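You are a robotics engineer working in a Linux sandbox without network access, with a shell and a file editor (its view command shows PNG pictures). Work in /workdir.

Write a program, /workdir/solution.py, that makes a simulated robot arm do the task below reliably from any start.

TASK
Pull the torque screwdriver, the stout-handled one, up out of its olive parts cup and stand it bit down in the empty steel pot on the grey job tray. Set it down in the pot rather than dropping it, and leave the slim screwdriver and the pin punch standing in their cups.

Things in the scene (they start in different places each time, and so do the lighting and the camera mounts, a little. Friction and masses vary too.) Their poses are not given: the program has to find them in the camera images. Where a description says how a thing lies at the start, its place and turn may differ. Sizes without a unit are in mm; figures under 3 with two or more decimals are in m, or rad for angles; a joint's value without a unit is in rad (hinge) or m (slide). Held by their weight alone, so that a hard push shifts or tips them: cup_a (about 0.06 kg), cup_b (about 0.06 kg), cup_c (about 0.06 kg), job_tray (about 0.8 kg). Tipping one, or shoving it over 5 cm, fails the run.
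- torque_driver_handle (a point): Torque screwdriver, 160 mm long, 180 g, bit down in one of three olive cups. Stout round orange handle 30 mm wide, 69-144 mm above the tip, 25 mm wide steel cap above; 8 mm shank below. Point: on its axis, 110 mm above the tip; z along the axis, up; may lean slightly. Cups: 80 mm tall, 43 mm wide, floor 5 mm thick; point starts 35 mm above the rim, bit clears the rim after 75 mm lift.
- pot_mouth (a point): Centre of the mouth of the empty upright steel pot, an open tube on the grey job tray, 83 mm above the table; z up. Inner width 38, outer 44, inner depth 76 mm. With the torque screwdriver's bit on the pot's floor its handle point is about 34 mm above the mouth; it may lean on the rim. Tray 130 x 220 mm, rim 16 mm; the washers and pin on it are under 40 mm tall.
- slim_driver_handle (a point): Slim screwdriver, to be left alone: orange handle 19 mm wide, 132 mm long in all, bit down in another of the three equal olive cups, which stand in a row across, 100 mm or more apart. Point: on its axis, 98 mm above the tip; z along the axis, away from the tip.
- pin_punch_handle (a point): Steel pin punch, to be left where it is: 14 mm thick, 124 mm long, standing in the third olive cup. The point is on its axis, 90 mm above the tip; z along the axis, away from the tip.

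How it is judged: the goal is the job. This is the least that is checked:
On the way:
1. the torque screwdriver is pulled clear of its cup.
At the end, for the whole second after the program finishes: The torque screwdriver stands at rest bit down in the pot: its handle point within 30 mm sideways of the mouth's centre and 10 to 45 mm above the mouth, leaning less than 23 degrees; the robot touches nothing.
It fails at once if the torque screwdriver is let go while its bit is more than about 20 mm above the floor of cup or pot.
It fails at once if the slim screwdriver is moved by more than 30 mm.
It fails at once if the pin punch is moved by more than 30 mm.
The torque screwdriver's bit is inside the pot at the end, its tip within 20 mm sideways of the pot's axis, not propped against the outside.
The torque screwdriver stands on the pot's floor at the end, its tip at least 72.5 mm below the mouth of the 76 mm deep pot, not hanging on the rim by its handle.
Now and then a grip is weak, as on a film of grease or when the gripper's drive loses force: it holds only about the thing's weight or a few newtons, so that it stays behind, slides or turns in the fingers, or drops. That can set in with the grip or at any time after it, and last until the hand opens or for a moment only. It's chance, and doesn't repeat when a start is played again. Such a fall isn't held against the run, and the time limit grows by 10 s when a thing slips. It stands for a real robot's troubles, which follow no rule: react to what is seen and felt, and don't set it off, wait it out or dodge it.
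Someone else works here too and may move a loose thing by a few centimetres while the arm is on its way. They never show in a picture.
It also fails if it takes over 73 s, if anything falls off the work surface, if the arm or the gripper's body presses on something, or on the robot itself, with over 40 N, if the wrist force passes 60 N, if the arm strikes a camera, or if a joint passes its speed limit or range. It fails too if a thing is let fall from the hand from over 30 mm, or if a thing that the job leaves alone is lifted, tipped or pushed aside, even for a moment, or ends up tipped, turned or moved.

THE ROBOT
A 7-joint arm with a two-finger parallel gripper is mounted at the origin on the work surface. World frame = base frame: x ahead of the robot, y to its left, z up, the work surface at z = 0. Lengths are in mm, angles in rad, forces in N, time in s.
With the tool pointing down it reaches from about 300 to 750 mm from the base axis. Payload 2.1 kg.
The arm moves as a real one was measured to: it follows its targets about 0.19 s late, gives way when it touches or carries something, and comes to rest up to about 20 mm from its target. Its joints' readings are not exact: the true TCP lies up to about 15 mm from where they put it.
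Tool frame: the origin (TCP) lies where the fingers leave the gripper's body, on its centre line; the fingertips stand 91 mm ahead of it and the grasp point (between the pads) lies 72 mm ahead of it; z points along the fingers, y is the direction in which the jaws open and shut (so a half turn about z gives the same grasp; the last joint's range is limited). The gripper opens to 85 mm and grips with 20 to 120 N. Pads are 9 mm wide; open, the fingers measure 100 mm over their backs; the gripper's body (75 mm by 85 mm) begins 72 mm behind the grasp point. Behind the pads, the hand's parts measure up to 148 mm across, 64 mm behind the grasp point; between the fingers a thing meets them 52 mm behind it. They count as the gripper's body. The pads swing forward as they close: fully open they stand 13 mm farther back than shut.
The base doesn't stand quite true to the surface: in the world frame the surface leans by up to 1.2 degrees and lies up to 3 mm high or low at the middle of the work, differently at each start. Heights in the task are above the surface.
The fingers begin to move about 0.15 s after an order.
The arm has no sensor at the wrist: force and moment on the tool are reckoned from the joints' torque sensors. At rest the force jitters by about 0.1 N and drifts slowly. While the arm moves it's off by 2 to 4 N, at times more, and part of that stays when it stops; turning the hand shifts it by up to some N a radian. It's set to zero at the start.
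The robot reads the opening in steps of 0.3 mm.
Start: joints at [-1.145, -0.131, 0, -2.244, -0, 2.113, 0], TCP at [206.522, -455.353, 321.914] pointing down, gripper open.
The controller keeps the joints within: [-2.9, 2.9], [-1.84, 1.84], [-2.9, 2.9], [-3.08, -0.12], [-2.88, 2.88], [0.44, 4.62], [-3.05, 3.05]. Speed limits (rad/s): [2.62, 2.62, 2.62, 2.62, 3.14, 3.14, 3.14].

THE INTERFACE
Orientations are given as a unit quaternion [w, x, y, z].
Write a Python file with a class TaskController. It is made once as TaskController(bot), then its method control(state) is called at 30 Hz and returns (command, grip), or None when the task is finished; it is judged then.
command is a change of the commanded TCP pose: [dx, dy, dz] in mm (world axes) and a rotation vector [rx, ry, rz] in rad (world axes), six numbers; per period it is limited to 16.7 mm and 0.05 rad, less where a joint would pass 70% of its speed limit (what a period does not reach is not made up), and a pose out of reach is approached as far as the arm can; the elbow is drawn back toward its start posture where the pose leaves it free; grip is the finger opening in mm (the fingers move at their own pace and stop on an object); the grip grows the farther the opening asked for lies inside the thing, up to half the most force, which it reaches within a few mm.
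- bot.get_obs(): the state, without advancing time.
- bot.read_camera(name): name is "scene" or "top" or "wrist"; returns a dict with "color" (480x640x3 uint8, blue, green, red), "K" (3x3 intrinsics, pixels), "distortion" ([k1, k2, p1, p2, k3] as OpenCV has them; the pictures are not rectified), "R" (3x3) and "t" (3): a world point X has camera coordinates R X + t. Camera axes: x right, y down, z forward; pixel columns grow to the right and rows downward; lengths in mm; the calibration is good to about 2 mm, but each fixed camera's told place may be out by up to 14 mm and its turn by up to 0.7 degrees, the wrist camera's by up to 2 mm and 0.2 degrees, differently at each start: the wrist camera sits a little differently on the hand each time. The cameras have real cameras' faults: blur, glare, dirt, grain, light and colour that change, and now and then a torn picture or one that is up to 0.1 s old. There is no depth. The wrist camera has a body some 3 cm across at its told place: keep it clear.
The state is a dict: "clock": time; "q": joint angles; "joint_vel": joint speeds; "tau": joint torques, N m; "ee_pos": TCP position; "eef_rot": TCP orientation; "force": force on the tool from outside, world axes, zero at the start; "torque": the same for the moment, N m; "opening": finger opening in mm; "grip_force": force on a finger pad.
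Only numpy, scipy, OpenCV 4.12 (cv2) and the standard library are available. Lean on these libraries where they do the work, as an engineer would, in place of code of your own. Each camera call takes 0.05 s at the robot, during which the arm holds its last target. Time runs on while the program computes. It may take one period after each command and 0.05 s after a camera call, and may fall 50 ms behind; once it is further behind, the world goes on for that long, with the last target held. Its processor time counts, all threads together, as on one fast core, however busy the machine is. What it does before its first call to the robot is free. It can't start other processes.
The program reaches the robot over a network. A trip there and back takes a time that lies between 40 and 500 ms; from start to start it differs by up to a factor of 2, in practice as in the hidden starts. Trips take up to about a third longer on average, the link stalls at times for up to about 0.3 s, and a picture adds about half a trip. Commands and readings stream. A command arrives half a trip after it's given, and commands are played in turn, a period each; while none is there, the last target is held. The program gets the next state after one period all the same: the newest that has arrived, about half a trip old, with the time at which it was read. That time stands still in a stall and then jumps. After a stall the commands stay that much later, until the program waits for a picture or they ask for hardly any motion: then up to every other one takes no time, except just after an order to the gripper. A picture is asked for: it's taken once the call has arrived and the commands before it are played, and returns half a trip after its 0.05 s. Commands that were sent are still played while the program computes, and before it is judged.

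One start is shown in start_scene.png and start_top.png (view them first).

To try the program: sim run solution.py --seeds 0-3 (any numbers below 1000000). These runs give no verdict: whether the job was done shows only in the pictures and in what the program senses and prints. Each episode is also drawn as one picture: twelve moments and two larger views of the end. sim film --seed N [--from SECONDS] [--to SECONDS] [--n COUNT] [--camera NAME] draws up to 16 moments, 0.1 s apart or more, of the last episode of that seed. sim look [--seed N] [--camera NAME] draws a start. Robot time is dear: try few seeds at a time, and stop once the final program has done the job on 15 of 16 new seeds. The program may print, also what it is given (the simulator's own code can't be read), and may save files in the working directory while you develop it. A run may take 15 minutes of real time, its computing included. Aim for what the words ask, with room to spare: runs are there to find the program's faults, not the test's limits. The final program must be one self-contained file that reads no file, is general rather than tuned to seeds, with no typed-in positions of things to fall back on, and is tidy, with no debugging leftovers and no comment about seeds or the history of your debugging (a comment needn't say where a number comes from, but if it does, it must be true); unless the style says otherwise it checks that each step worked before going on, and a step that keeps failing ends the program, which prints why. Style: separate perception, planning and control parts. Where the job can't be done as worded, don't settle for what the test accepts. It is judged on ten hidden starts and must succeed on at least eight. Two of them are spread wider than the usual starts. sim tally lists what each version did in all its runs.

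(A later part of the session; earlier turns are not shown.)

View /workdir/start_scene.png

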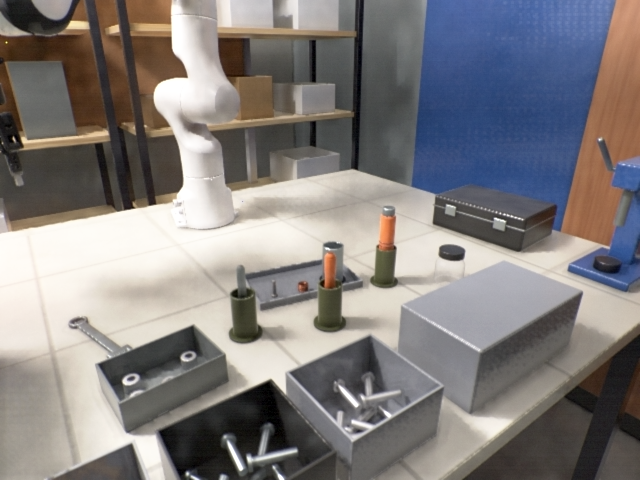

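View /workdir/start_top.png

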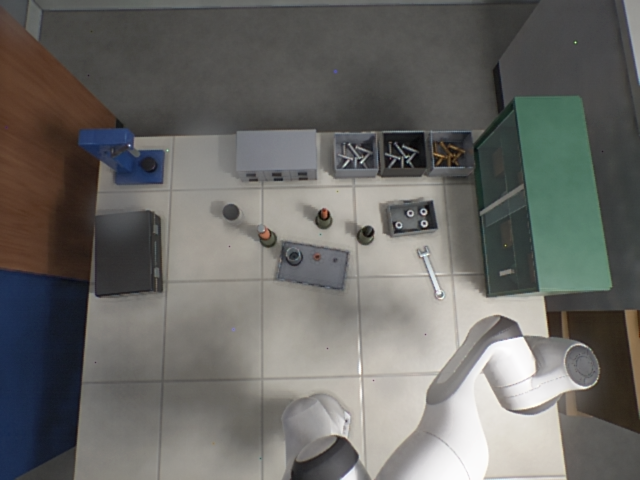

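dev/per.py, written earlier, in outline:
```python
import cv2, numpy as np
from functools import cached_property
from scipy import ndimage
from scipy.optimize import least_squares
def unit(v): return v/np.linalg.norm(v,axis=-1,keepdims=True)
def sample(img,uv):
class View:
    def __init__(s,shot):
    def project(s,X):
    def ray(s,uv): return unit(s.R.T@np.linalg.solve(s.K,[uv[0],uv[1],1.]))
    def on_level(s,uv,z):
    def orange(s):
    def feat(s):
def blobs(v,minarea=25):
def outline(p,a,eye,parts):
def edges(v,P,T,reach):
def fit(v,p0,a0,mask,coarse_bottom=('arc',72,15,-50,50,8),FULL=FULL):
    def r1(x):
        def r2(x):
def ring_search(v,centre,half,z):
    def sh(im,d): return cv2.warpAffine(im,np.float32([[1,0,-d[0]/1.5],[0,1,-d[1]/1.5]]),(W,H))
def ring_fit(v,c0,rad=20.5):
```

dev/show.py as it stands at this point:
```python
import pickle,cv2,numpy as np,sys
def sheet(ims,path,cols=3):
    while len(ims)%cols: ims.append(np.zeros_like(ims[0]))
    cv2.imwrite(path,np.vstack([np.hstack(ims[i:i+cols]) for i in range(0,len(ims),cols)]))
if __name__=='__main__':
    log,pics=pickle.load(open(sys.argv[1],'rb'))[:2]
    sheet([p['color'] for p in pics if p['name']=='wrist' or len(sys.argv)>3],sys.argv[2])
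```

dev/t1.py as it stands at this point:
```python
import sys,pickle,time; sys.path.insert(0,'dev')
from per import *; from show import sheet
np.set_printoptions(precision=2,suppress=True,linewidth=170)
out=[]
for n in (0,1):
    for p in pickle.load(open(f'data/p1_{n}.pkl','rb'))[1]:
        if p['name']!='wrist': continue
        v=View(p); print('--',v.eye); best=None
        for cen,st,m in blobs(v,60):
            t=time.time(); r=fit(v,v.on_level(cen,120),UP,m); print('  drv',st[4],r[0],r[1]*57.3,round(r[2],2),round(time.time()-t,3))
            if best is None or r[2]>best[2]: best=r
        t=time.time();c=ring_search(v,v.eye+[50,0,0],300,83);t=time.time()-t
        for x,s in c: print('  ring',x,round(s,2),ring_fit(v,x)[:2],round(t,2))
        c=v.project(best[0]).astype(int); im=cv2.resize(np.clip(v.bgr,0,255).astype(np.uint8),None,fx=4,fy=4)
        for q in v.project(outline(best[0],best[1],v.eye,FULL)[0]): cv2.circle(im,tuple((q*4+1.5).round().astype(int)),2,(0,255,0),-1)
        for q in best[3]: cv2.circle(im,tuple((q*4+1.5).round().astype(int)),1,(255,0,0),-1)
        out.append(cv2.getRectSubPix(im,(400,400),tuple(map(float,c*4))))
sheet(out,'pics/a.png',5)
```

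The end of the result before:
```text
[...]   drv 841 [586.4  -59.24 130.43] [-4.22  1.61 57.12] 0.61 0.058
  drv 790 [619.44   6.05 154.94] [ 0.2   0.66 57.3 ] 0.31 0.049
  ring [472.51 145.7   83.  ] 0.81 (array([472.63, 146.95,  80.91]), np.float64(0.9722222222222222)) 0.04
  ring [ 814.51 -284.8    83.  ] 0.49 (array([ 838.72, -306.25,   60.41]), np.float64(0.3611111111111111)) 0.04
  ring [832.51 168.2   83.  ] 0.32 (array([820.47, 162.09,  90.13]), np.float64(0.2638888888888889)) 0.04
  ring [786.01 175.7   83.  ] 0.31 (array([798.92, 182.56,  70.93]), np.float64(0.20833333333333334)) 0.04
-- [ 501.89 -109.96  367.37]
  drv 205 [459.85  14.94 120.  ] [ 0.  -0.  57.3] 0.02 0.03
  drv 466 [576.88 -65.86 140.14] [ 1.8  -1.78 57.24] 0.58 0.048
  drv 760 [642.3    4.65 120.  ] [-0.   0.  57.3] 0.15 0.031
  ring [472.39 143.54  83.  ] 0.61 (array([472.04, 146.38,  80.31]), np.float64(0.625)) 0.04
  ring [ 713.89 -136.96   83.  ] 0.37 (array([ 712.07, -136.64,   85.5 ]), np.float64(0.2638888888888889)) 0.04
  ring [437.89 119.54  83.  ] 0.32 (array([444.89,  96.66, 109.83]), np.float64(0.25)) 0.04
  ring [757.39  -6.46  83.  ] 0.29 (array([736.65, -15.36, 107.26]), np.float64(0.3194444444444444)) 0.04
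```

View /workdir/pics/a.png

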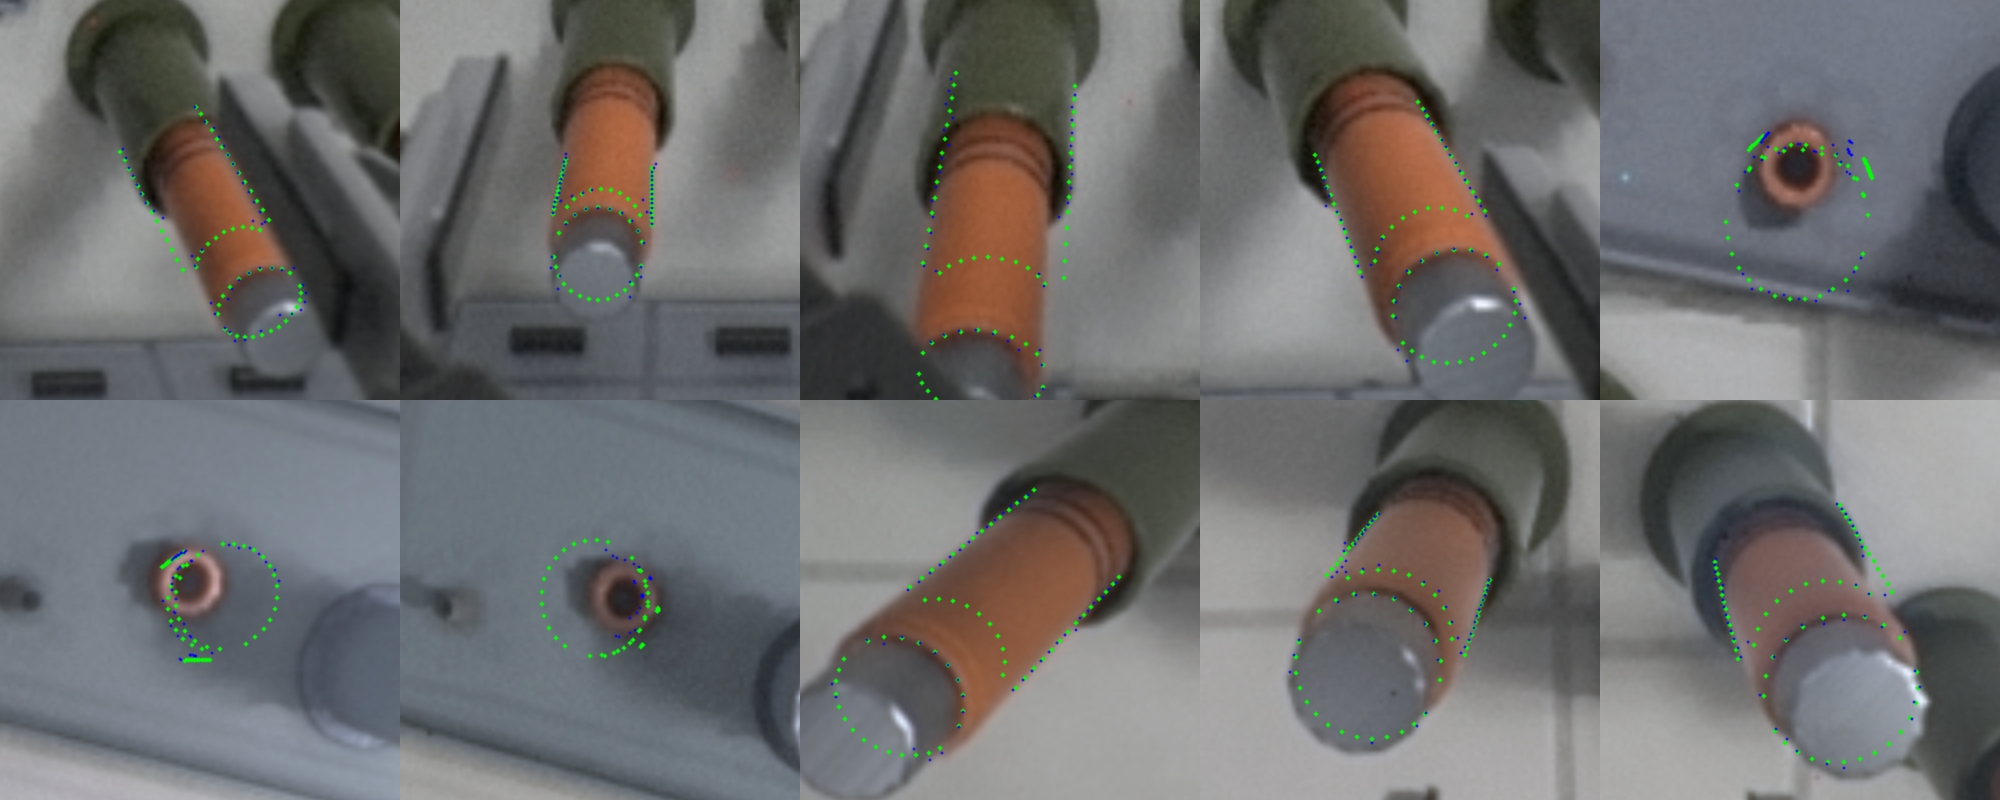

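```bash
cd /workdir; cat >> dev/per.py <<'E'

F=np.linspace(0,2*np.pi,20,endpoint=False)[:,None]
def across(a):
    e1=unit(np.cross(a,np.eye(3)[np.argmin(np.abs(a))])); return e1,np.cross(a,e1)
def silhouette(v,p,a,bottom):
    e1,e2=across(a); circ=np.cos(F)*e1+np.sin(F)*e2
    hull=lambda h0,h1,r: cv2.convexHull(v.project(np.vstack([p+(h-120)*a+r*circ for h in(h0,h1)])).astype(np.float32))[:,0]
    return hull(bottom,143,15),hull(144,160,12.5)
def match(v,blob,poses,bottom=70):
    cen,st,m=blob; best=(0,None,None)
    for p,a in poses:
        H,C=silhouette(v,p,a,bottom); o=np.floor(np.vstack([H,C]).min(0))-2; size=(np.vstack([H,C]).max(0)-o+3).astype(int)
        if size.max()>400: continue
        t=np.zeros(size[::-1],np.uint8)
        cv2.fillConvexPoly(t,((H-o)*16).astype(np.int32),255,cv2.LINE_AA,4); cv2.fillConvexPoly(t,((C-o)*16).astype(np.int32),0,cv2.LINE_AA,4)
        t=(t>140); mo=cv2.moments(t.astype(np.uint8)); 
        if mo['m00']<10: continue
        o2=np.round(cen-[mo['m10']/mo['m00'],mo['m01']/mo['m00']])
        under=cv2.warpAffine(m.view(np.uint8),np.float32([[1,0,-o2[0]],[0,1,-o2[1]]]),tuple(size),flags=cv2.INTER_NEAREST)
        both=np.count_nonzero(under&t); iou=both/(mo['m00']+st[4]-both)
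        if iou>best[0]: best=(iou,v.eye+v.ray(v.project(p)+o2-o)*np.linalg.norm(p-v.eye),a)
    return best
def refine(v,p0,a0,FULL=FULL):
    e1,e2=across(a0); pose=lambda x:(p0+x[:3],unit(a0+(x[3]*e1+x[4]*e2)/100)); x=np.zeros(5)
    for reach in (4,2.5,2):
        e,n,ok=edges(v,*outline(*pose(x),v.eye,FULL),reach)
        def r2(x):
            return np.r_[(((v.project(outline(*pose(x),v.eye,FULL)[0])-e)*n).sum(1))[ok],x[:3]/20,x[3:]/15]
        o=least_squares(r2,x,loss='cauchy',f_scale=.5,max_nfev=15); x=o.x
    return (*pose(x),np.sum(np.abs(o.fun[:-5])<.8)/len(ok),e[ok])
E
cat > dev/t1.py <<'E'
import sys,pickle,time; sys.path.insert(0,'dev')
from per import *; from show import sheet
np.set_printoptions(precision=2,suppress=True,linewidth=170)
out=[]
for n in (0,1):
    for p in pickle.load(open(f'data/p1_{n}.pkl','rb'))[1]:
        if p['name']!='wrist': continue
        v=View(p); print('--',v.eye); best=None
        for b in blobs(v,60):
            t=time.time(); g=np.arange(-2,3)*.07
            s,p0,a0=match(v,b,[(v.on_level(b[0],z),unit(np.array([i,j,1]))) for z in (110,125,140) for i in g for j in g])
            r=refine(v,p0,a0); print('  drv',b[1][4],round(s,2),p0,a0*57.3,r[0],r[1]*57.3,round(r[2],2),round(time.time()-t,3))
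            if best is None or s>bs: best=r;bs=s
        c=v.project(best[0]).astype(int); im=cv2.resize(np.clip(v.bgr,0,255).astype(np.uint8),None,fx=4,fy=4)
        for q in v.project(outline(best[0],best[1],v.eye,FULL)[0]): cv2.circle(im,tuple((q*4+1.5).round().astype(int)),2,(0,255,0),-1)
        for q in best[3]: cv2.circle(im,tuple((q*4+1.5).round().astype(int)),1,(255,0,0),-1)
        out.append(cv2.getRectSubPix(im,(400,400),tuple(map(float,c*4))))
sheet(out,'pics/a.png',5)
E
python3 dev/t1.py
```

View /workdir/pics/a.png

```text
-- [413.12 -70.33 455.59]
  drv 190 0.35 [545.15 -91.61 113.74] [-3.96  7.93 56.61] [550.89 -91.04 107.88] [-13.65   8.49  55.  ] 0.34 0.077
  drv 683 0.57 [647.57 145.3  118.68] [-7.87  7.87 56.21] [669.32 166.11  95.03] [-17.12   7.77  54.13] 0.27 0.059
  drv 811 0.75 [659.78  59.18 118.42] [ 3.96  7.93 56.61] [673.81  65.05 105.2 ] [-3.86  1.01 57.16] 0.73 0.059
-- [433.29  84.13 455.88]
  drv 224 0.34 [545.85 -68.43 115.13] [-7.87  7.87 56.21] [545.99 -69.55 133.17] [-16.01  21.89  50.47] 0.63 0.056
  drv 588 0.6 [655.79 147.   117.08] [ 0.    7.94 56.75] [651.19 147.93 131.23] [-10.05  -1.78  56.38] 0.42 0.05
  drv 893 0.87 [662.98  56.48 117.16] [ 7.94  0.   56.75] [664.6   55.83 112.4 ] [ 3.72  0.34 57.18] 0.92 0.041
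-- [457.58  84.63 369.76]
  drv 355 0.3 [542.55 -57.48 115.5 ] [-7.87  7.87 56.21] [538.18 -56.62 119.93] [-5.39  8.84 56.36] 0.26 0.049
  drv 1082 0.59 [653.88 149.31 117.2 ] [-3.96  7.93 56.61] [650.13 150.08 115.11] [ 2.06  4.59 57.08] 0.37 0.051
  drv 1682 0.88 [662.42  58.9  117.5 ] [ 7.94  0.   56.75] [662.25  57.95 111.72] [11.3  -0.27 56.17] 0.68 0.046
-- [502.07 -10.63 367.04]
  drv 346 0.32 [551.18 -85.44 113.11] [-7.93 -3.96 56.61] [550.54 -86.13 110.28] [-3.13 -3.06 57.13] 0.26 0.061
  drv 1254 0.58 [652.53 146.92 117.76] [ 3.99 -3.99 57.02] [645.89 139.23 127.56] [ 2.86 -3.77 57.1 ] 0.23 0.07
  drv 1577 0.88 [658.62  62.93 116.78] [ 7.93  3.96 56.61] [653.68  58.93 125.12] [ 1.02  1.55 57.27] 0.82 0.05
-- [ 501.91 -109.96  367.35]
  drv 275 0.27 [556.62 -94.74 111.89] [ 0.    7.94 56.75] [561.14 -93.44 112.37] [-7.68  3.11 56.7 ] 0.27 0.053
  drv 1610 0.58 [650.61 143.39 118.57] [ 7.87 -7.87 56.21] [664.48 160.96 110.41] [  0.12 -13.07  55.79] 0.24 0.058
  drv 2150 0.91 [656.73  64.7  118.17] [ 3.99  3.99 57.02] [656.43  63.17 118.92] [ 0.32  1.63 57.28] 0.92 0.043
  drv 75 0.04 [ 792.85 -428.13  120.28] [-7.87  7.87 56.21] [ 785.23 -422.43  122.89] [-9.98  5.55 56.15] 0.16 0.052
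-- [413.09 -70.32 455.61]
  drv 138 0.22 [440.82  46.14 113.26] [ 0.   -7.94 56.75] [443.55  44.66 131.75] [ -1.71 -14.3   55.46] 0.68 0.049
  drv 562 0.76 [598.21 -61.77 115.98] [ 0.   0.  57.3] [592.54 -63.16 120.17] [ 2.21  0.12 57.26] 0.9 0.035
  drv 422 0.49 [658.9    5.15 117.57] [-3.96 -7.93 56.61] [671.06   6.62  99.87] [-7.4  -3.89 56.69] 0.42 0.048
-- [433.25  84.13 455.89]
  drv 65 0.12 [447.92  79.94 110.05] [ 3.96  7.93 56.61] [447.1   79.93 141.4 ] [-0.45  2.61 57.24] 0.76 0.056
  drv 837 0.82 [597.48 -67.1  116.7 ] [ 0.   -4.   57.16] [593.55 -64.58 122.98] [-0.06 -1.42 57.28] 0.9 0.036
-- [457.65  84.66 369.49]
  drv 199 0.18 [454.68  81.27 109.65] [ 7.87  7.87 56.21] [457.44  85.66 119.95] [ 4.56  3.62 57.  ] 0.48 0.058
  drv 1816 0.87 [597.36 -67.15 117.25] [ 0.   -4.   57.16] [591.6  -62.35 125.92] [-0.77 -1.01 57.29] 0.9 0.039
-- [502.01 -10.3  367.07]
  drv 283 0.2 [455.38  56.3  112.63] [ 3.99 -3.99 57.02] [461.44  55.57 111.23] [-4.98 -2.2  57.04] 0.31 0.054
  drv 841 0.7 [593.63 -63.23 114.  ] [ 0.   -4.   57.16] [591.68 -62.31 115.75] [ 4.05 -3.61 57.04] 0.84 0.039
  drv 790 0.52 [655.84  13.01 115.66] [-3.96  7.93 56.61] [667.46  14.32  92.84] [11.46  6.97 55.71] 0.34 0.061
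-- [ 501.89 -109.96  367.37]
  drv 205 0.13 [458.56  29.14 114.75] [ 7.87 -7.87 56.21] [457.22  31.73 109.17] [ 5.69 -9.37 56.24] 0.13 0.059
  drv 466 0.47 [593.57 -57.94 114.1 ] [ 0.   0.  57.3] [591.68 -59.43 115.79] [ 2.37  2.39 57.2 ] 0.9 0.053
  drv 760 0.46 [654.02  16.38 116.98] [-7.94  0.   56.75] [649.68  11.92 127.53] [-13.61  -5.57  55.38] 0.19 0.06
```

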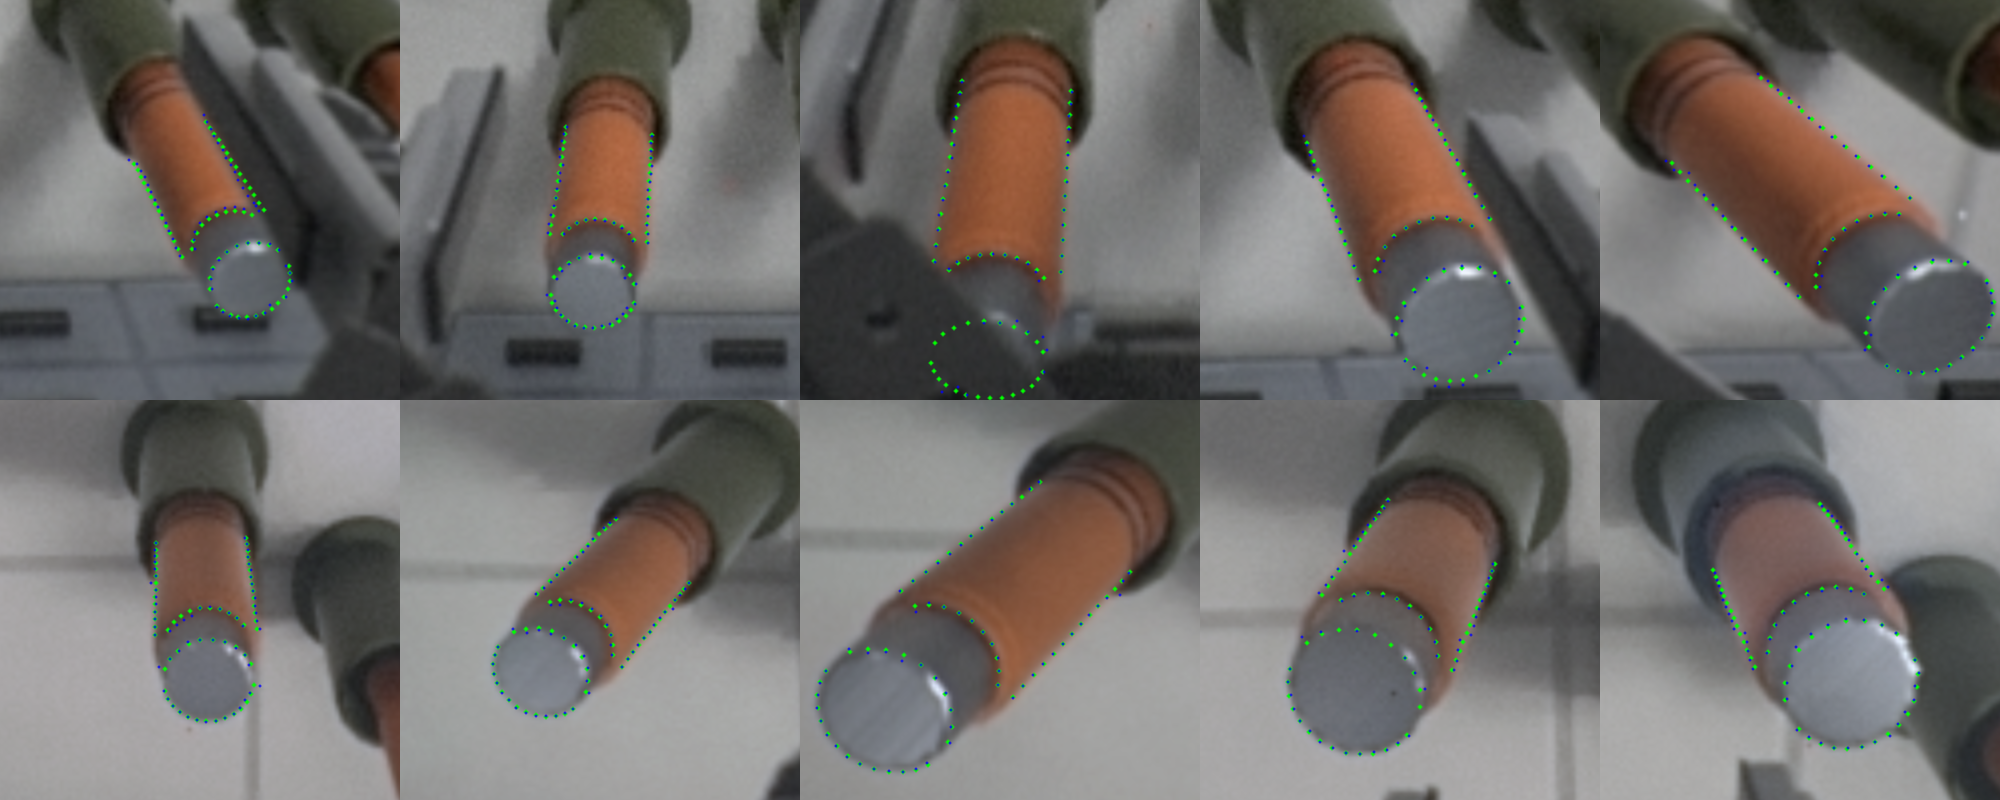

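```bash
cd /workdir; cat > dev/kin.py <<'E'
import numpy as np
from scipy.spatial.transform import Rotation as Ro
def rot(q): return Ro.from_quat([q[1],q[2],q[3],q[0]])
DH=[(0,333,0),(0,0,-1),(0,316,1),(82.5,0,1),(-82.5,384,-1),(0,0,1),(88,0,1)]
def frames(q):
    R=np.eye(3);p=np.zeros(3);O=[];Z=[]
    for (a,d,al),th in zip(DH,q):
        p=p+R[:,0]*a; c,s=(1,0) if al==0 else (0,al)
        R=R@np.array([[1,0,0],[0,c,-s],[0,s,c]])@np.array([[np.cos(th),-np.sin(th),0],[np.sin(th),np.cos(th),0],[0,0,1]])
        p=p+R[:,2]*d; O.append(p);Z.append(R[:,2])
    return np.array(O),np.array(Z),R
def jac(q,p):
    O,Z,_=frames(q); return np.vstack([np.cross(Z,p-O).T/1000,Z.T])
E
cat > dev/an2.py <<'E'
import sys,pickle; sys.path.insert(0,'dev')
from kin import *
np.set_printoptions(precision=2,suppress=True,linewidth=200)
log,pics=pickle.load(open('data/p1_1.pkl','rb'))
O,Z,R=frames(log[0]['q']); print(R.T@(log[0]['ee_pos']-O[-1]),R.T@rot(log[0]['eef_rot']).as_matrix())
Kq=np.diag([40,30,50,25,35,25,10]);Kx=np.diag([750]*3+[15]*3)
for i in range(15,len(log)-1,3):
    l=log[i]
    if np.abs(l['cp']-log[i-15]['cp']).max()>4: continue
    J=jac(l['q'],l['ee_pos']); e=np.r_[(l['cp']-l['ee_pos'])/1000,(Ro.from_quat(l['cr'])*rot(l['eef_rot']).inv()).as_rotvec()]
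    dq=np.linalg.pinv(J)@e
    print(round(l['clock'],2),l['cp'],'dq',dq*1000,'tau',(J.T@Kx@J+Kq)@dq,'mv',(l['q']-log[i-6]['q'])*1000)
E
python3 dev/an2.py
```

```text
[ -0.    -0.   207.83] [[ 1. -0. -0.]
 [ 0.  1. -0.]
 [-0.  0.  1.]]
3.64 [500. -60. 380.] dq [  2.63  29.61   4.42  47.68 -19.14 -42.51 -22.93] tau [ 1.42 -0.35  1.45  3.87 -0.77 -0.21 -0.85] mv [25.55 28.13 -0.01 29.55 -2.2  -5.5  -4.96]
3.75 [500. -60. 380.] dq [ -0.89  19.73  -0.23  37.35 -17.25 -40.38 -21.62] tau [-0.37 -0.72 -0.43  2.93 -1.12 -0.54 -0.67] mv [27.63 28.67 -2.84 29.53 -5.68 -5.89 -2.87]
3.87 [500. -60. 380.] dq [ -1.86  15.12  -1.48  32.33 -16.23 -38.81 -19.81] tau [-0.9  -0.88 -0.97  2.5  -1.2  -0.67 -0.58] mv [ 24.58  15.77 -12.85  15.56  -6.77  -3.8   -0.16]
3.97 [500. -60. 380.] dq [ -1.43  14.11  -0.85  30.96 -15.99 -37.89 -18.17] tau [-0.7  -0.88 -0.75  2.38 -1.13 -0.7  -0.55] mv [ 23.79   6.99 -21.12   6.41  -5.64  -2.32  -0.01]
4.05 [500. -60. 380.] dq [ -1.    14.16  -0.15  30.65 -16.03 -37.41 -16.79] tau [-0.49 -0.83 -0.52  2.32 -1.08 -0.7  -0.53] mv [ 19.6    2.13 -20.5    1.67  -4.04  -1.19   0.  ]
4.16 [500. -60. 380.] dq [ -0.77  14.52   0.42  30.63 -16.16 -37.01 -15.08] tau [-0.37 -0.76 -0.37  2.28 -1.04 -0.69 -0.5 ] mv [ 20.4    0.74 -21.04   0.3   -3.76  -0.66   0.  ]
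4.73 [500.03 -59.75 380.  ] dq [ -0.91  14.56   1.68  30.54 -16.96 -36.4   -6.93] tau [-0.37 -0.73 -0.27  2.26 -1.02 -0.67 -0.31] mv [ 65.21   2.69 -62.74  -0.01 -10.98  -0.42  -0.01]
4.83 [500.43 -56.56 380.  ] dq [  1.66  14.33   5.32  30.55 -16.51 -36.36  -0.64] tau [ 0.93 -0.77  1.1   2.31 -0.64 -0.69 -0.24] mv [ 56.24   2.64 -53.51   0.01  -9.21  -0.12  -0.02]
6.3 [520. 100. 380.] dq [  0.31  25.98   8.12  43.31 -23.36 -40.28  37.63] tau [ 0.29 -0.24  0.67  3.12 -0.71 -0.35  0.65] mv [32.08 19.07  3.13 19.73 -5.27 -2.32 38.33]
6.41 [520. 100. 380.] dq [ -1.99  19.47   4.09  36.92 -21.55 -39.46  30.02] tau [-1.02 -0.61 -0.75  2.66 -1.01 -0.56  0.57] mv [19.72 15.31 -0.37 15.3  -4.78 -2.25 22.44]
6.51 [520. 100. 380.] dq [ -2.01  16.45   3.54  34.1  -20.82 -38.8   28.55] tau [-1.09 -0.81 -0.86  2.52 -1.02 -0.64  0.54] mv [12.97  9.94 -5.69  9.43 -3.55 -1.75  9.8 ]
6.56 [520. 100. 380.] dq [ -1.64  15.75   3.86  33.39 -20.75 -38.48  28.82] tau [-0.93 -0.86 -0.69  2.48 -0.98 -0.65  0.54] mv [ 9.9   4.02 -9.64  3.58 -1.81 -1.    1.97]
6.67 [520. 100. 380.] dq [ -0.75  15.18   4.77  32.59 -20.75 -37.89  29.59] tau [-0.51 -0.87 -0.26  2.42 -0.89 -0.67  0.54] mv [ 12.87   1.67 -14.85   1.51  -1.48  -0.85   0.06]
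7.38 [520.01 100.   379.97] dq [ -0.51  15.49   4.83  32.29 -20.62 -37.12  29.73] tau [-0.47 -0.74 -0.21  2.31 -0.88 -0.65  0.54] mv [ 65.98   1.96 -65.77   1.04  -6.74  -1.11   4.12]
7.47 [520.38 100.   378.27] dq [ -0.53  17.58   4.94  30.26 -21.07 -32.98  29.91] tau [-0.5  -0.03 -0.22  1.75 -0.91 -0.61  0.54] mv [ 58.28   1.2  -56.56   0.22  -5.86  -0.54   4.22]
8.7 [540. 100. 290.] dq [  3.78  -0.3    1.21  -6.23 -21.93  19.39  31.47] tau [-0.1   0.11 -0.21  0.18 -0.89  0.91  0.53] mv [ 13.1   46.91 -13.14 -10.48  -6.23  49.23   2.37]
8.79 [540. 100. 290.] dq [  3.85  -8.24   0.97  -6.19 -21.2   12.7   31.24] tau [-0.1  -1.63 -0.21  1.18 -0.86  0.83  0.53] mv [ 12.48  30.07 -12.43  -3.5   -3.11  28.28   1.12]
8.9 [540. 100. 290.] dq [  3.69  -9.25   0.8   -6.2  -20.89  10.83  30.99] tau [-0.17 -1.8  -0.28  1.21 -0.86  0.74  0.53] mv [ 11.23   8.87 -10.89  -0.05  -0.54   8.59   0.21]
8.99 [540. 100. 290.] dq [  3.48  -9.3    0.62  -6.2  -20.65  10.15  30.63] tau [-0.25 -1.77 -0.36  1.16 -0.86  0.7   0.53] mv [ 11.     0.99 -10.39   0.01  -0.01   2.54   0.23]
9.09 [540. 100. 290.] dq [  3.3   -9.32   0.48  -6.19 -20.35   9.93  30.34] tau [-0.31 -1.77 -0.43  1.15 -0.86  0.68  0.53] mv [10.31  0.01 -9.71 -0.   -0.01  0.88  0.26]
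9.2 [540. 100. 290.] dq [  3.25  -9.34   0.46  -6.17 -20.05   9.77  30.12] tau [-0.31 -1.78 -0.43  1.14 -0.84  0.67  0.53] mv [ 10.7   -0.02 -10.42  -0.02  -0.02   0.37   0.09]
9.88 [540.43  99.14 290.  ] dq [  2.28  -8.71  -0.3   -5.2  -18.87   9.42  27.62] tau [-0.68 -1.8  -0.79  1.26 -0.86  0.71  0.5 ] mv [ 27.85  -0.01 -28.     0.01  -0.01   0.24  -0.01]
11.18 [590.   0. 290.] dq [ -4.01  24.4   -1.78  42.51  -5.56 -29.6  -25.95] tau [-1.57 -0.47 -1.52  3.72 -0.82  0.43 -0.61] mv [-30.15  46.64 -26.37  53.37   0.     0.   -54.66]
11.28 [590.   0. 290.] dq [ -1.49  16.11   0.19  34.04  -5.59 -29.7  -21.17] tau [-0.34 -1.03 -0.28  3.14 -0.57  0.08 -0.56] mv [-10.71  23.24  -8.09  24.99   0.01  -0.01 -18.52]
11.38 [590.   0. 290.] dq [ -1.46  12.3    0.22  30.11  -5.58 -29.77 -20.82] tau [-0.33 -1.28 -0.27  2.87 -0.57 -0.08 -0.55] mv [-2.6  12.14 -1.87 12.62 -0.01  0.01 -5.05]
11.43 [590.   0. 290.] dq [ -1.48  11.8    0.2   29.4   -5.58 -29.76 -20.79] tau [-0.34 -1.27 -0.29  2.78 -0.57 -0.12 -0.55] mv [-0.02  4.32  0.01  4.7  -0.01  0.01 -0.39]
11.51 [590.   0. 290.] dq [ -1.46  11.77   0.21  28.91  -5.57 -29.76 -20.77] tau [-0.33 -1.17 -0.28  2.64 -0.57 -0.17 -0.55] mv [ 0.01  0.54 -0.    1.22  0.   -0.02 -0.06]
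12.22 [590.63   0.   290.  ] dq [ -1.45  13.6    0.22  30.76  -5.57 -30.42 -20.72] tau [-0.33 -0.99 -0.27  2.69 -0.57 -0.15 -0.55] mv [-0.03  0.02 -0.01  1.1   0.01  0.02 -0.08]
12.32 [592.89   0.   290.  ] dq [ -1.47  20.06   0.21  39.5   -5.56 -32.68 -20.74] tau [-0.34 -0.88 -0.28  3.5  -0.57  0.14 -0.55] mv [-0.   -0.   -0.    0.62  0.    0.   -0.04]
12.4 [593.   0. 290.] dq [ -1.49  20.37   0.19  39.92  -5.57 -32.8  -20.73] tau [-0.34 -0.87 -0.29  3.53 -0.57  0.16 -0.55] mv [ 0.02  0.02  0.02  0.02 -0.01 -0.01  0.01]
12.52 [593.   0. 290.] dq [ -1.47  20.38   0.21  39.93  -5.54 -32.8  -20.73] tau [-0.34 -0.87 -0.28  3.53 -0.57  0.16 -0.55] mv [-0.01 -0.01  0.01 -0.01 -0.02  0.01 -0.01]
12.62 [593.   0. 290.] dq [ -1.47  20.38   0.21  39.85  -5.56 -32.79 -20.73] tau [-0.34 -0.86 -0.28  3.51 -0.57  0.15 -0.55] mv [ 0.   -0.01 -0.03  0.07 -0.01 -0.02 -0.  ]
12.64 [593.   0. 290.] dq [ -1.47  20.3    0.21  39.7   -5.54 -32.81 -20.72] tau [-0.33 -0.84 -0.28  3.48 -0.57  0.14 -0.55] mv [ 0.01  0.08 -0.02  0.23  0.01  0.01 -0.02]
12.81 [593.   0. 290.] dq [ -1.49  17.76   0.22  35.14  -5.53 -32.85 -20.73] tau [-0.34 -0.57 -0.28  2.74 -0.57 -0.17 -0.55] mv [-0.    2.65  0.    4.8   0.    0.   -0.03]
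12.92 [593.   0. 290.] dq [ -1.5   15.81   0.24  32.72  -5.52 -32.87 -20.76] tau [-0.34 -0.61 -0.28  2.48 -0.57 -0.29 -0.55] mv [-0.02  4.53  0.02  7.11  0.   -0.03  0.02]
12.97 [593.   0. 290.] dq [ -1.51  15.08   0.23  32.03  -5.51 -32.89 -20.73] tau [-0.34 -0.67 -0.28  2.45 -0.57 -0.32 -0.55] mv [-0.    2.69  0.01  3.16 -0.02  0.01  0.  ]
13.08 [594.5   0.  290. ] dq [ -1.51  18.63   0.24  37.27  -5.52 -34.43 -20.72] tau [-0.34 -0.69 -0.28  2.99 -0.56 -0.13 -0.55] mv [ 0.02  1.49 -0.01  1.3  -0.    0.01 -0.04]
13.22 [596.   0. 290.] dq [ -1.52  22.67   0.23  42.94  -5.54 -35.97 -20.72] tau [-0.34 -0.65 -0.29  3.53 -0.57  0.06 -0.55] mv [-0.    1.01 -0.    0.77  0.02  0.   -0.01]
13.32 [596.   0. 290.] dq [ -1.52  22.66   0.23  42.85  -5.53 -35.96 -20.72] tau [-0.35 -0.64 -0.29  3.51 -0.57  0.05 -0.55] mv [-0.    0.28  0.02  0.26  0.01 -0.01  0.  ]
13.39 [596.   0. 290.] dq [ -1.51  22.68   0.24  42.84  -5.51 -35.98 -20.7 ] tau [-0.34 -0.62 -0.28  3.5  -0.56  0.05 -0.55] mv [-0.01 -0.01 -0.01  0.11 -0.03  0.01 -0.02]
13.48 [596.   0. 290.] dq [ -1.53  22.67   0.22  42.78  -5.52 -35.97 -20.68] tau [-0.35 -0.61 -0.3   3.48 -0.57  0.04 -0.54] mv [ 0.   -0.02  0.02  0.07 -0.01  0.01 -0.04]
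13.62 [596.   0. 290.] dq [ -1.51  20.64   0.26  39.64  -5.5  -35.99 -20.7 ] tau [-0.33 -0.51 -0.28  3.04 -0.56 -0.15 -0.55] mv [-0.    2.06 -0.02  3.27  0.   -0.04 -0.02]
13.72 [596.   0. 290.] dq [ -1.54  17.79   0.26  35.93  -5.48 -36.07 -20.7 ] tau [-0.35 -0.52 -0.29  2.61 -0.56 -0.35 -0.55] mv [ 0.01  4.92 -0.04  6.98 -0.    0.   -0.01]
13.82 [596.   0. 290.] dq [ -1.54  15.75   0.28  33.78  -5.5  -36.09 -20.71] tau [-0.34 -0.65 -0.28  2.46 -0.56 -0.44 -0.55] mv [-0.01  4.9   0.03  5.96  0.    0.01  0.01]
13.91 [596.     0.11 290.  ] dq [ -1.43  14.53   0.36  32.73  -5.52 -36.08 -20.49] tau [-0.29 -0.79 -0.23  2.44 -0.55 -0.47 -0.54] mv [-0.01  3.26 -0.01  3.25  0.01 -0.03 -0.01]
14.01 [596.     2.37 290.  ] dq [  0.87  13.99   1.94  32.29  -5.91 -36.1  -16.38] tau [ 0.81 -0.85  0.85  2.43 -0.36 -0.48 -0.5 ] mv [ 0.02  1.77 -0.01  1.52 -0.01  0.01 -0.03]
14.12 [596.   3. 290.] dq [  1.52  13.93   2.38  32.17  -6.03 -36.11 -15.25] tau [ 1.11 -0.84  1.15  2.41 -0.3  -0.49 -0.49] mv [-0.01  0.61  0.01  0.57 -0.    0.05  0.  ]
14.22 [596.   3. 290.] dq [  1.53  13.92   2.39  32.06  -6.02 -36.1  -15.25] tau [ 1.12 -0.82  1.16  2.38 -0.3  -0.5  -0.49] mv [ 0.    0.08 -0.02  0.23  0.    0.   -0.  ]
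14.31 [596.   3. 290.] dq [  1.51  13.91   2.37  32.02  -6.01 -36.09 -15.25] tau [ 1.11 -0.82  1.15  2.37 -0.3  -0.5  -0.49] mv [ 0.01  0.02  0.01  0.16 -0.01 -0.02 -0.  ]
14.43 [596.   3. 290.] dq [  1.52  13.91   2.38  31.99  -6.04 -36.09 -15.26] tau [ 1.11 -0.81  1.15  2.37 -0.3  -0.51 -0.49] mv [-0.01  0.01  0.01  0.07  0.02 -0.01  0.02]
14.52 [596.   3. 290.] dq [  1.44  13.92   2.31  32.02  -6.01 -36.08 -15.27] tau [ 1.07 -0.81  1.11  2.37 -0.31 -0.5  -0.49] mv [ 0.12 -0.01  0.01  0.    0.01 -0.01  0.01]
14.61 [596.   3. 290.] dq [  1.23  13.92   2.11  32.04  -5.99 -36.11 -15.29] tau [ 0.95 -0.82  0.99  2.38 -0.33 -0.5  -0.48] mv [ 0.54 -0.    0.01 -0.04  0.01  0.02 -0.01]
14.72 [596.   3. 290.] dq [  1.05  13.95   1.95  32.01  -5.93 -36.1  -15.31] tau [ 0.85 -0.8   0.89  2.36 -0.34 -0.51 -0.48] mv [ 0.75 -0.02 -0.02  0.01  0.    0.02 -0.01]
14.81 [596.     3.63 290.  ] dq [  1.63  13.91   2.34  32.02  -6.03 -36.1  -14.17] tau [ 1.12 -0.82  1.15  2.37 -0.29 -0.5  -0.46] mv [ 0.46  0.01 -0.02  0.03 -0.02 -0.01 -0.02]
14.9 [596.     5.89 290.  ] dq [  3.94  13.94   3.91  32.05  -6.43 -36.06 -10.07] tau [ 2.21 -0.82  2.23  2.38 -0.1  -0.5  -0.42] mv [ 0.13  0.02  0.   -0.02  0.   -0.02 -0.01]
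15.0 [596.   6. 290.] dq [  4.05  13.95   3.99  32.03  -6.44 -36.07  -9.89] tau [ 2.27 -0.81  2.29  2.37 -0.09 -0.51 -0.42] mv [ 0.01 -0.02  0.    0.01 -0.01 -0.    0.01]
15.09 [596.   6. 290.] dq [  4.04  13.94   3.98  32.03  -6.45 -36.08  -9.9 ] tau [ 2.26 -0.81  2.28  2.37 -0.09 -0.51 -0.42] mv [0.01 0.   0.01 0.02 0.   0.02 0.02]
15.22 [596.   6. 290.] dq [  4.03  13.92   3.97  32.03  -6.44 -36.06  -9.9 ] tau [ 2.26 -0.82  2.27  2.38 -0.09 -0.5  -0.42] mv [ 0.03  0.03  0.01 -0.01  0.   -0.02  0.01]
15.31 [596.   6. 290.] dq [  3.67  13.95   3.65  32.05  -6.37 -36.07  -9.97] tau [ 2.06 -0.81  2.07  2.37 -0.12 -0.5  -0.41] mv [ 0.69 -0.   -0.   -0.01 -0.01 -0.01  0.01]
15.43 [596.   6. 290.] dq [  2.41  13.97   2.51  32.07  -6.13 -36.1  -10.14] tau [ 1.35 -0.81  1.36  2.37 -0.22 -0.5  -0.38] mv [ 2.98 -0.01  0.02  0.01  0.01  0.02  0.01]
15.53 [596.   6. 290.] dq [  1.6   13.96   1.79  32.09  -5.95 -36.1  -10.27] tau [ 0.9  -0.82  0.91  2.38 -0.28 -0.5  -0.36] mv [ 3.81  0.02  0.01  0.01 -0.    0.01  0.01]
15.6 [596.   6. 290.] dq [  1.38  13.99   1.58  32.08  -5.93 -36.1  -10.29] tau [ 0.77 -0.81  0.78  2.37 -0.3  -0.5  -0.35] mv [ 1.92 -0.01 -0.01  0.01  0.01 -0.01  0.  ]
15.64 [596.    6.  291.5] dq [  1.36  12.36   1.57  33.96  -5.92 -39.6  -10.26] tau [ 0.77 -1.52  0.78  2.94 -0.3  -0.49 -0.35] mv [ 0.45 -0.01 -0.    0.01  0.    0.   -0.03]
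15.82 [596.   6. 293.] dq [  1.36  10.74   1.57  35.85  -5.94 -43.09 -10.26] tau [ 0.77 -2.25  0.78  3.51 -0.3  -0.47 -0.35] mv [ 0.04  0.01 -0.02 -0.02 -0.02  0.    0.  ]
15.91 [596.   6. 293.] dq [  1.37  10.74   1.58  35.82  -5.93 -43.07 -10.25] tau [ 0.77 -2.24  0.78  3.5  -0.3  -0.47 -0.35] mv [-0.02  0.01 -0.    0.01 -0.   -0.01  0.02]
16.0 [596.   6. 293.] dq [  1.35  10.76   1.55  35.85  -5.96 -43.1  -10.24] tau [ 0.76 -2.24  0.77  3.5  -0.3  -0.47 -0.35] mv [-0.   -0.02  0.02  0.01  0.02  0.01 -0.02]
16.08 [596.   6. 293.] dq [  1.37  10.75   1.58  35.81  -5.94 -43.08 -10.27] tau [ 0.78 -2.23  0.79  3.49 -0.3  -0.47 -0.35] mv [-0.01 -0.02 -0.    0.01  0.    0.01  0.02]
16.21 [596.   6. 293.] dq [  1.37  10.79   1.57  34.65  -5.96 -42.54 -10.26] tau [ 0.77 -1.98  0.78  3.2  -0.3  -0.55 -0.35] mv [-0.02 -0.01 -0.01  1.24  0.01 -0.56  0.01]
16.32 [596.   6. 293.] dq [  1.37  10.85   1.57  31.98  -5.92 -40.33 -10.28] tau [ 0.77 -1.49  0.78  2.64 -0.3  -0.65 -0.35] mv [ 0.01  0.    0.    3.94  0.   -2.76 -0.03]
16.39 [596.   6. 293.] dq [  1.37  10.87   1.57  30.89  -5.93 -39.49 -10.27] tau [ 0.77 -1.29  0.78  2.41 -0.3  -0.69 -0.35] mv [-0.    0.02 -0.    3.86 -0.01 -3.07 -0.01]
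16.48 [595.89   5.89 292.89] dq [  1.26  10.69   1.5   29.69  -5.89 -38.64 -10.48] tau [ 0.72 -1.12  0.73  2.19 -0.31 -0.74 -0.35] mv [ 0.    0.   -0.    1.79  0.   -1.34 -0.  ]
16.54 [593.63   3.63 290.63] dq [ -1.05   6.53  -0.07  17.76  -5.45 -30.89 -14.56] tau [-0.38 -0.14 -0.35  0.51 -0.51 -1.05 -0.39] mv [ 0.02  0.   -0.    0.78 -0.03 -0.61 -0.01]
16.69 [593.   3. 290.] dq [ -1.68   5.38  -0.5   14.49  -5.36 -28.63 -15.73] tau [-0.68  0.12 -0.65  0.06 -0.56 -1.13 -0.41] mv [ 0.01 -0.01  0.    0.11  0.01 -0.26  0.01]
16.76 [593.   3. 290.] dq [ -1.67   5.38  -0.49  14.48  -5.35 -28.65 -15.74] tau [-0.67  0.12 -0.64  0.05 -0.56 -1.13 -0.41] mv [-0.03 -0.01 -0.   -0.    0.01 -0.12  0.04]
16.79 [593.   3. 290.] dq [ -1.67   5.38  -0.5   14.47  -5.37 -28.64 -15.72] tau [-0.68  0.12 -0.65  0.05 -0.56 -1.13 -0.41] mv [ 0.    0.   -0.02  0.02  0.01  0.01 -0.01]
17.02 [593.   3. 290.] dq [ -1.66   5.38  -0.49  14.48  -5.37 -28.62 -15.73] tau [-0.67  0.12 -0.64  0.06 -0.56 -1.13 -0.41] mv [ 0.01  0.   -0.01  0.01  0.02 -0.04 -0.02]
17.09 [593.   3. 290.] dq [ -1.68   5.23  -0.5   14.48  -5.35 -28.64 -15.72] tau [-0.68  0.07 -0.65  0.09 -0.56 -1.12 -0.41] mv [-0.02  0.15  0.02 -0.01 -0.02 -0.    0.  ]
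17.14 [593.   3. 290.] dq [ -1.68   5.03  -0.5   14.48  -5.35 -28.64 -15.73] tau [-0.68  0.01 -0.65  0.13 -0.56 -1.11 -0.41] mv [ 0.    0.35  0.02  0.   -0.03  0.03  0.01]
17.32 [593.   3. 290.] dq [ -1.68   4.41  -0.5   14.48  -5.37 -28.65 -15.71] tau [-0.68 -0.18 -0.65  0.28 -0.56 -1.07 -0.41] mv [ 0.    0.81 -0.   -0.    0.01  0.01 -0.  ]
17.39 [592.99   2.72 290.  ] dq [ -1.96   4.24  -0.7   14.46  -5.32 -28.61 -16.2 ] tau [-0.82 -0.23 -0.79  0.31 -0.59 -1.06 -0.41] mv [ 0.02  0.76 -0.01 -0.03  0.01 -0.03 -0.02]
17.47 [592.89  -0.66 290.  ] dq [ -5.42   3.88  -3.05  13.98  -4.74 -28.5  -22.32] tau [-2.46 -0.24 -2.4   0.27 -0.88 -1.07 -0.47] mv [ 0.    0.15 -0.   -0.    0.01 -0.04  0.01]
18.72 [ 590. -100.  290.] dq [ -8.55  16.54  -0.97  34.43   9.82 -34.12 -35.51] tau [-1.95 -0.68 -1.65  2.64 -0.15 -0.27 -0.67] mv [-35.8    2.47 -15.24   1.09  -0.04   0.01 -49.35]
18.79 [ 590. -100.  290.] dq [ -4.48  15.6    1.81  33.5    9.25 -34.19 -28.25] tau [-0.   -0.75  0.27  2.59  0.21 -0.32 -0.59] mv [-20.1    2.35  -5.53   2.06   0.    -0.01 -25.3 ]
18.92 [ 590. -100.  290.] dq [ -3.55  14.59   2.36  32.37   9.09 -34.23 -25.93] tau [ 0.4  -0.8   0.66  2.49  0.29 -0.37 -0.56] mv [-7.59  1.99 -0.53  2.2   0.   -0.01 -9.01]
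18.97 [ 590. -100.  290.] dq [ -3.57  14.42   2.35  32.16   9.07 -34.22 -25.94] tau [ 0.4  -0.81  0.65  2.47  0.29 -0.38 -0.56] mv [-1.55  1.18  0.15  1.37  0.   -0.   -2.17]
18.97 [ 590. -100.  290.] dq [ -3.57  14.42   2.35  32.16   9.07 -34.22 -25.94] tau [ 0.4  -0.81  0.65  2.47  0.29 -0.38 -0.56] mv [ 0.01  0.17  0.02  0.21  0.02 -0.01  0.  ]
```

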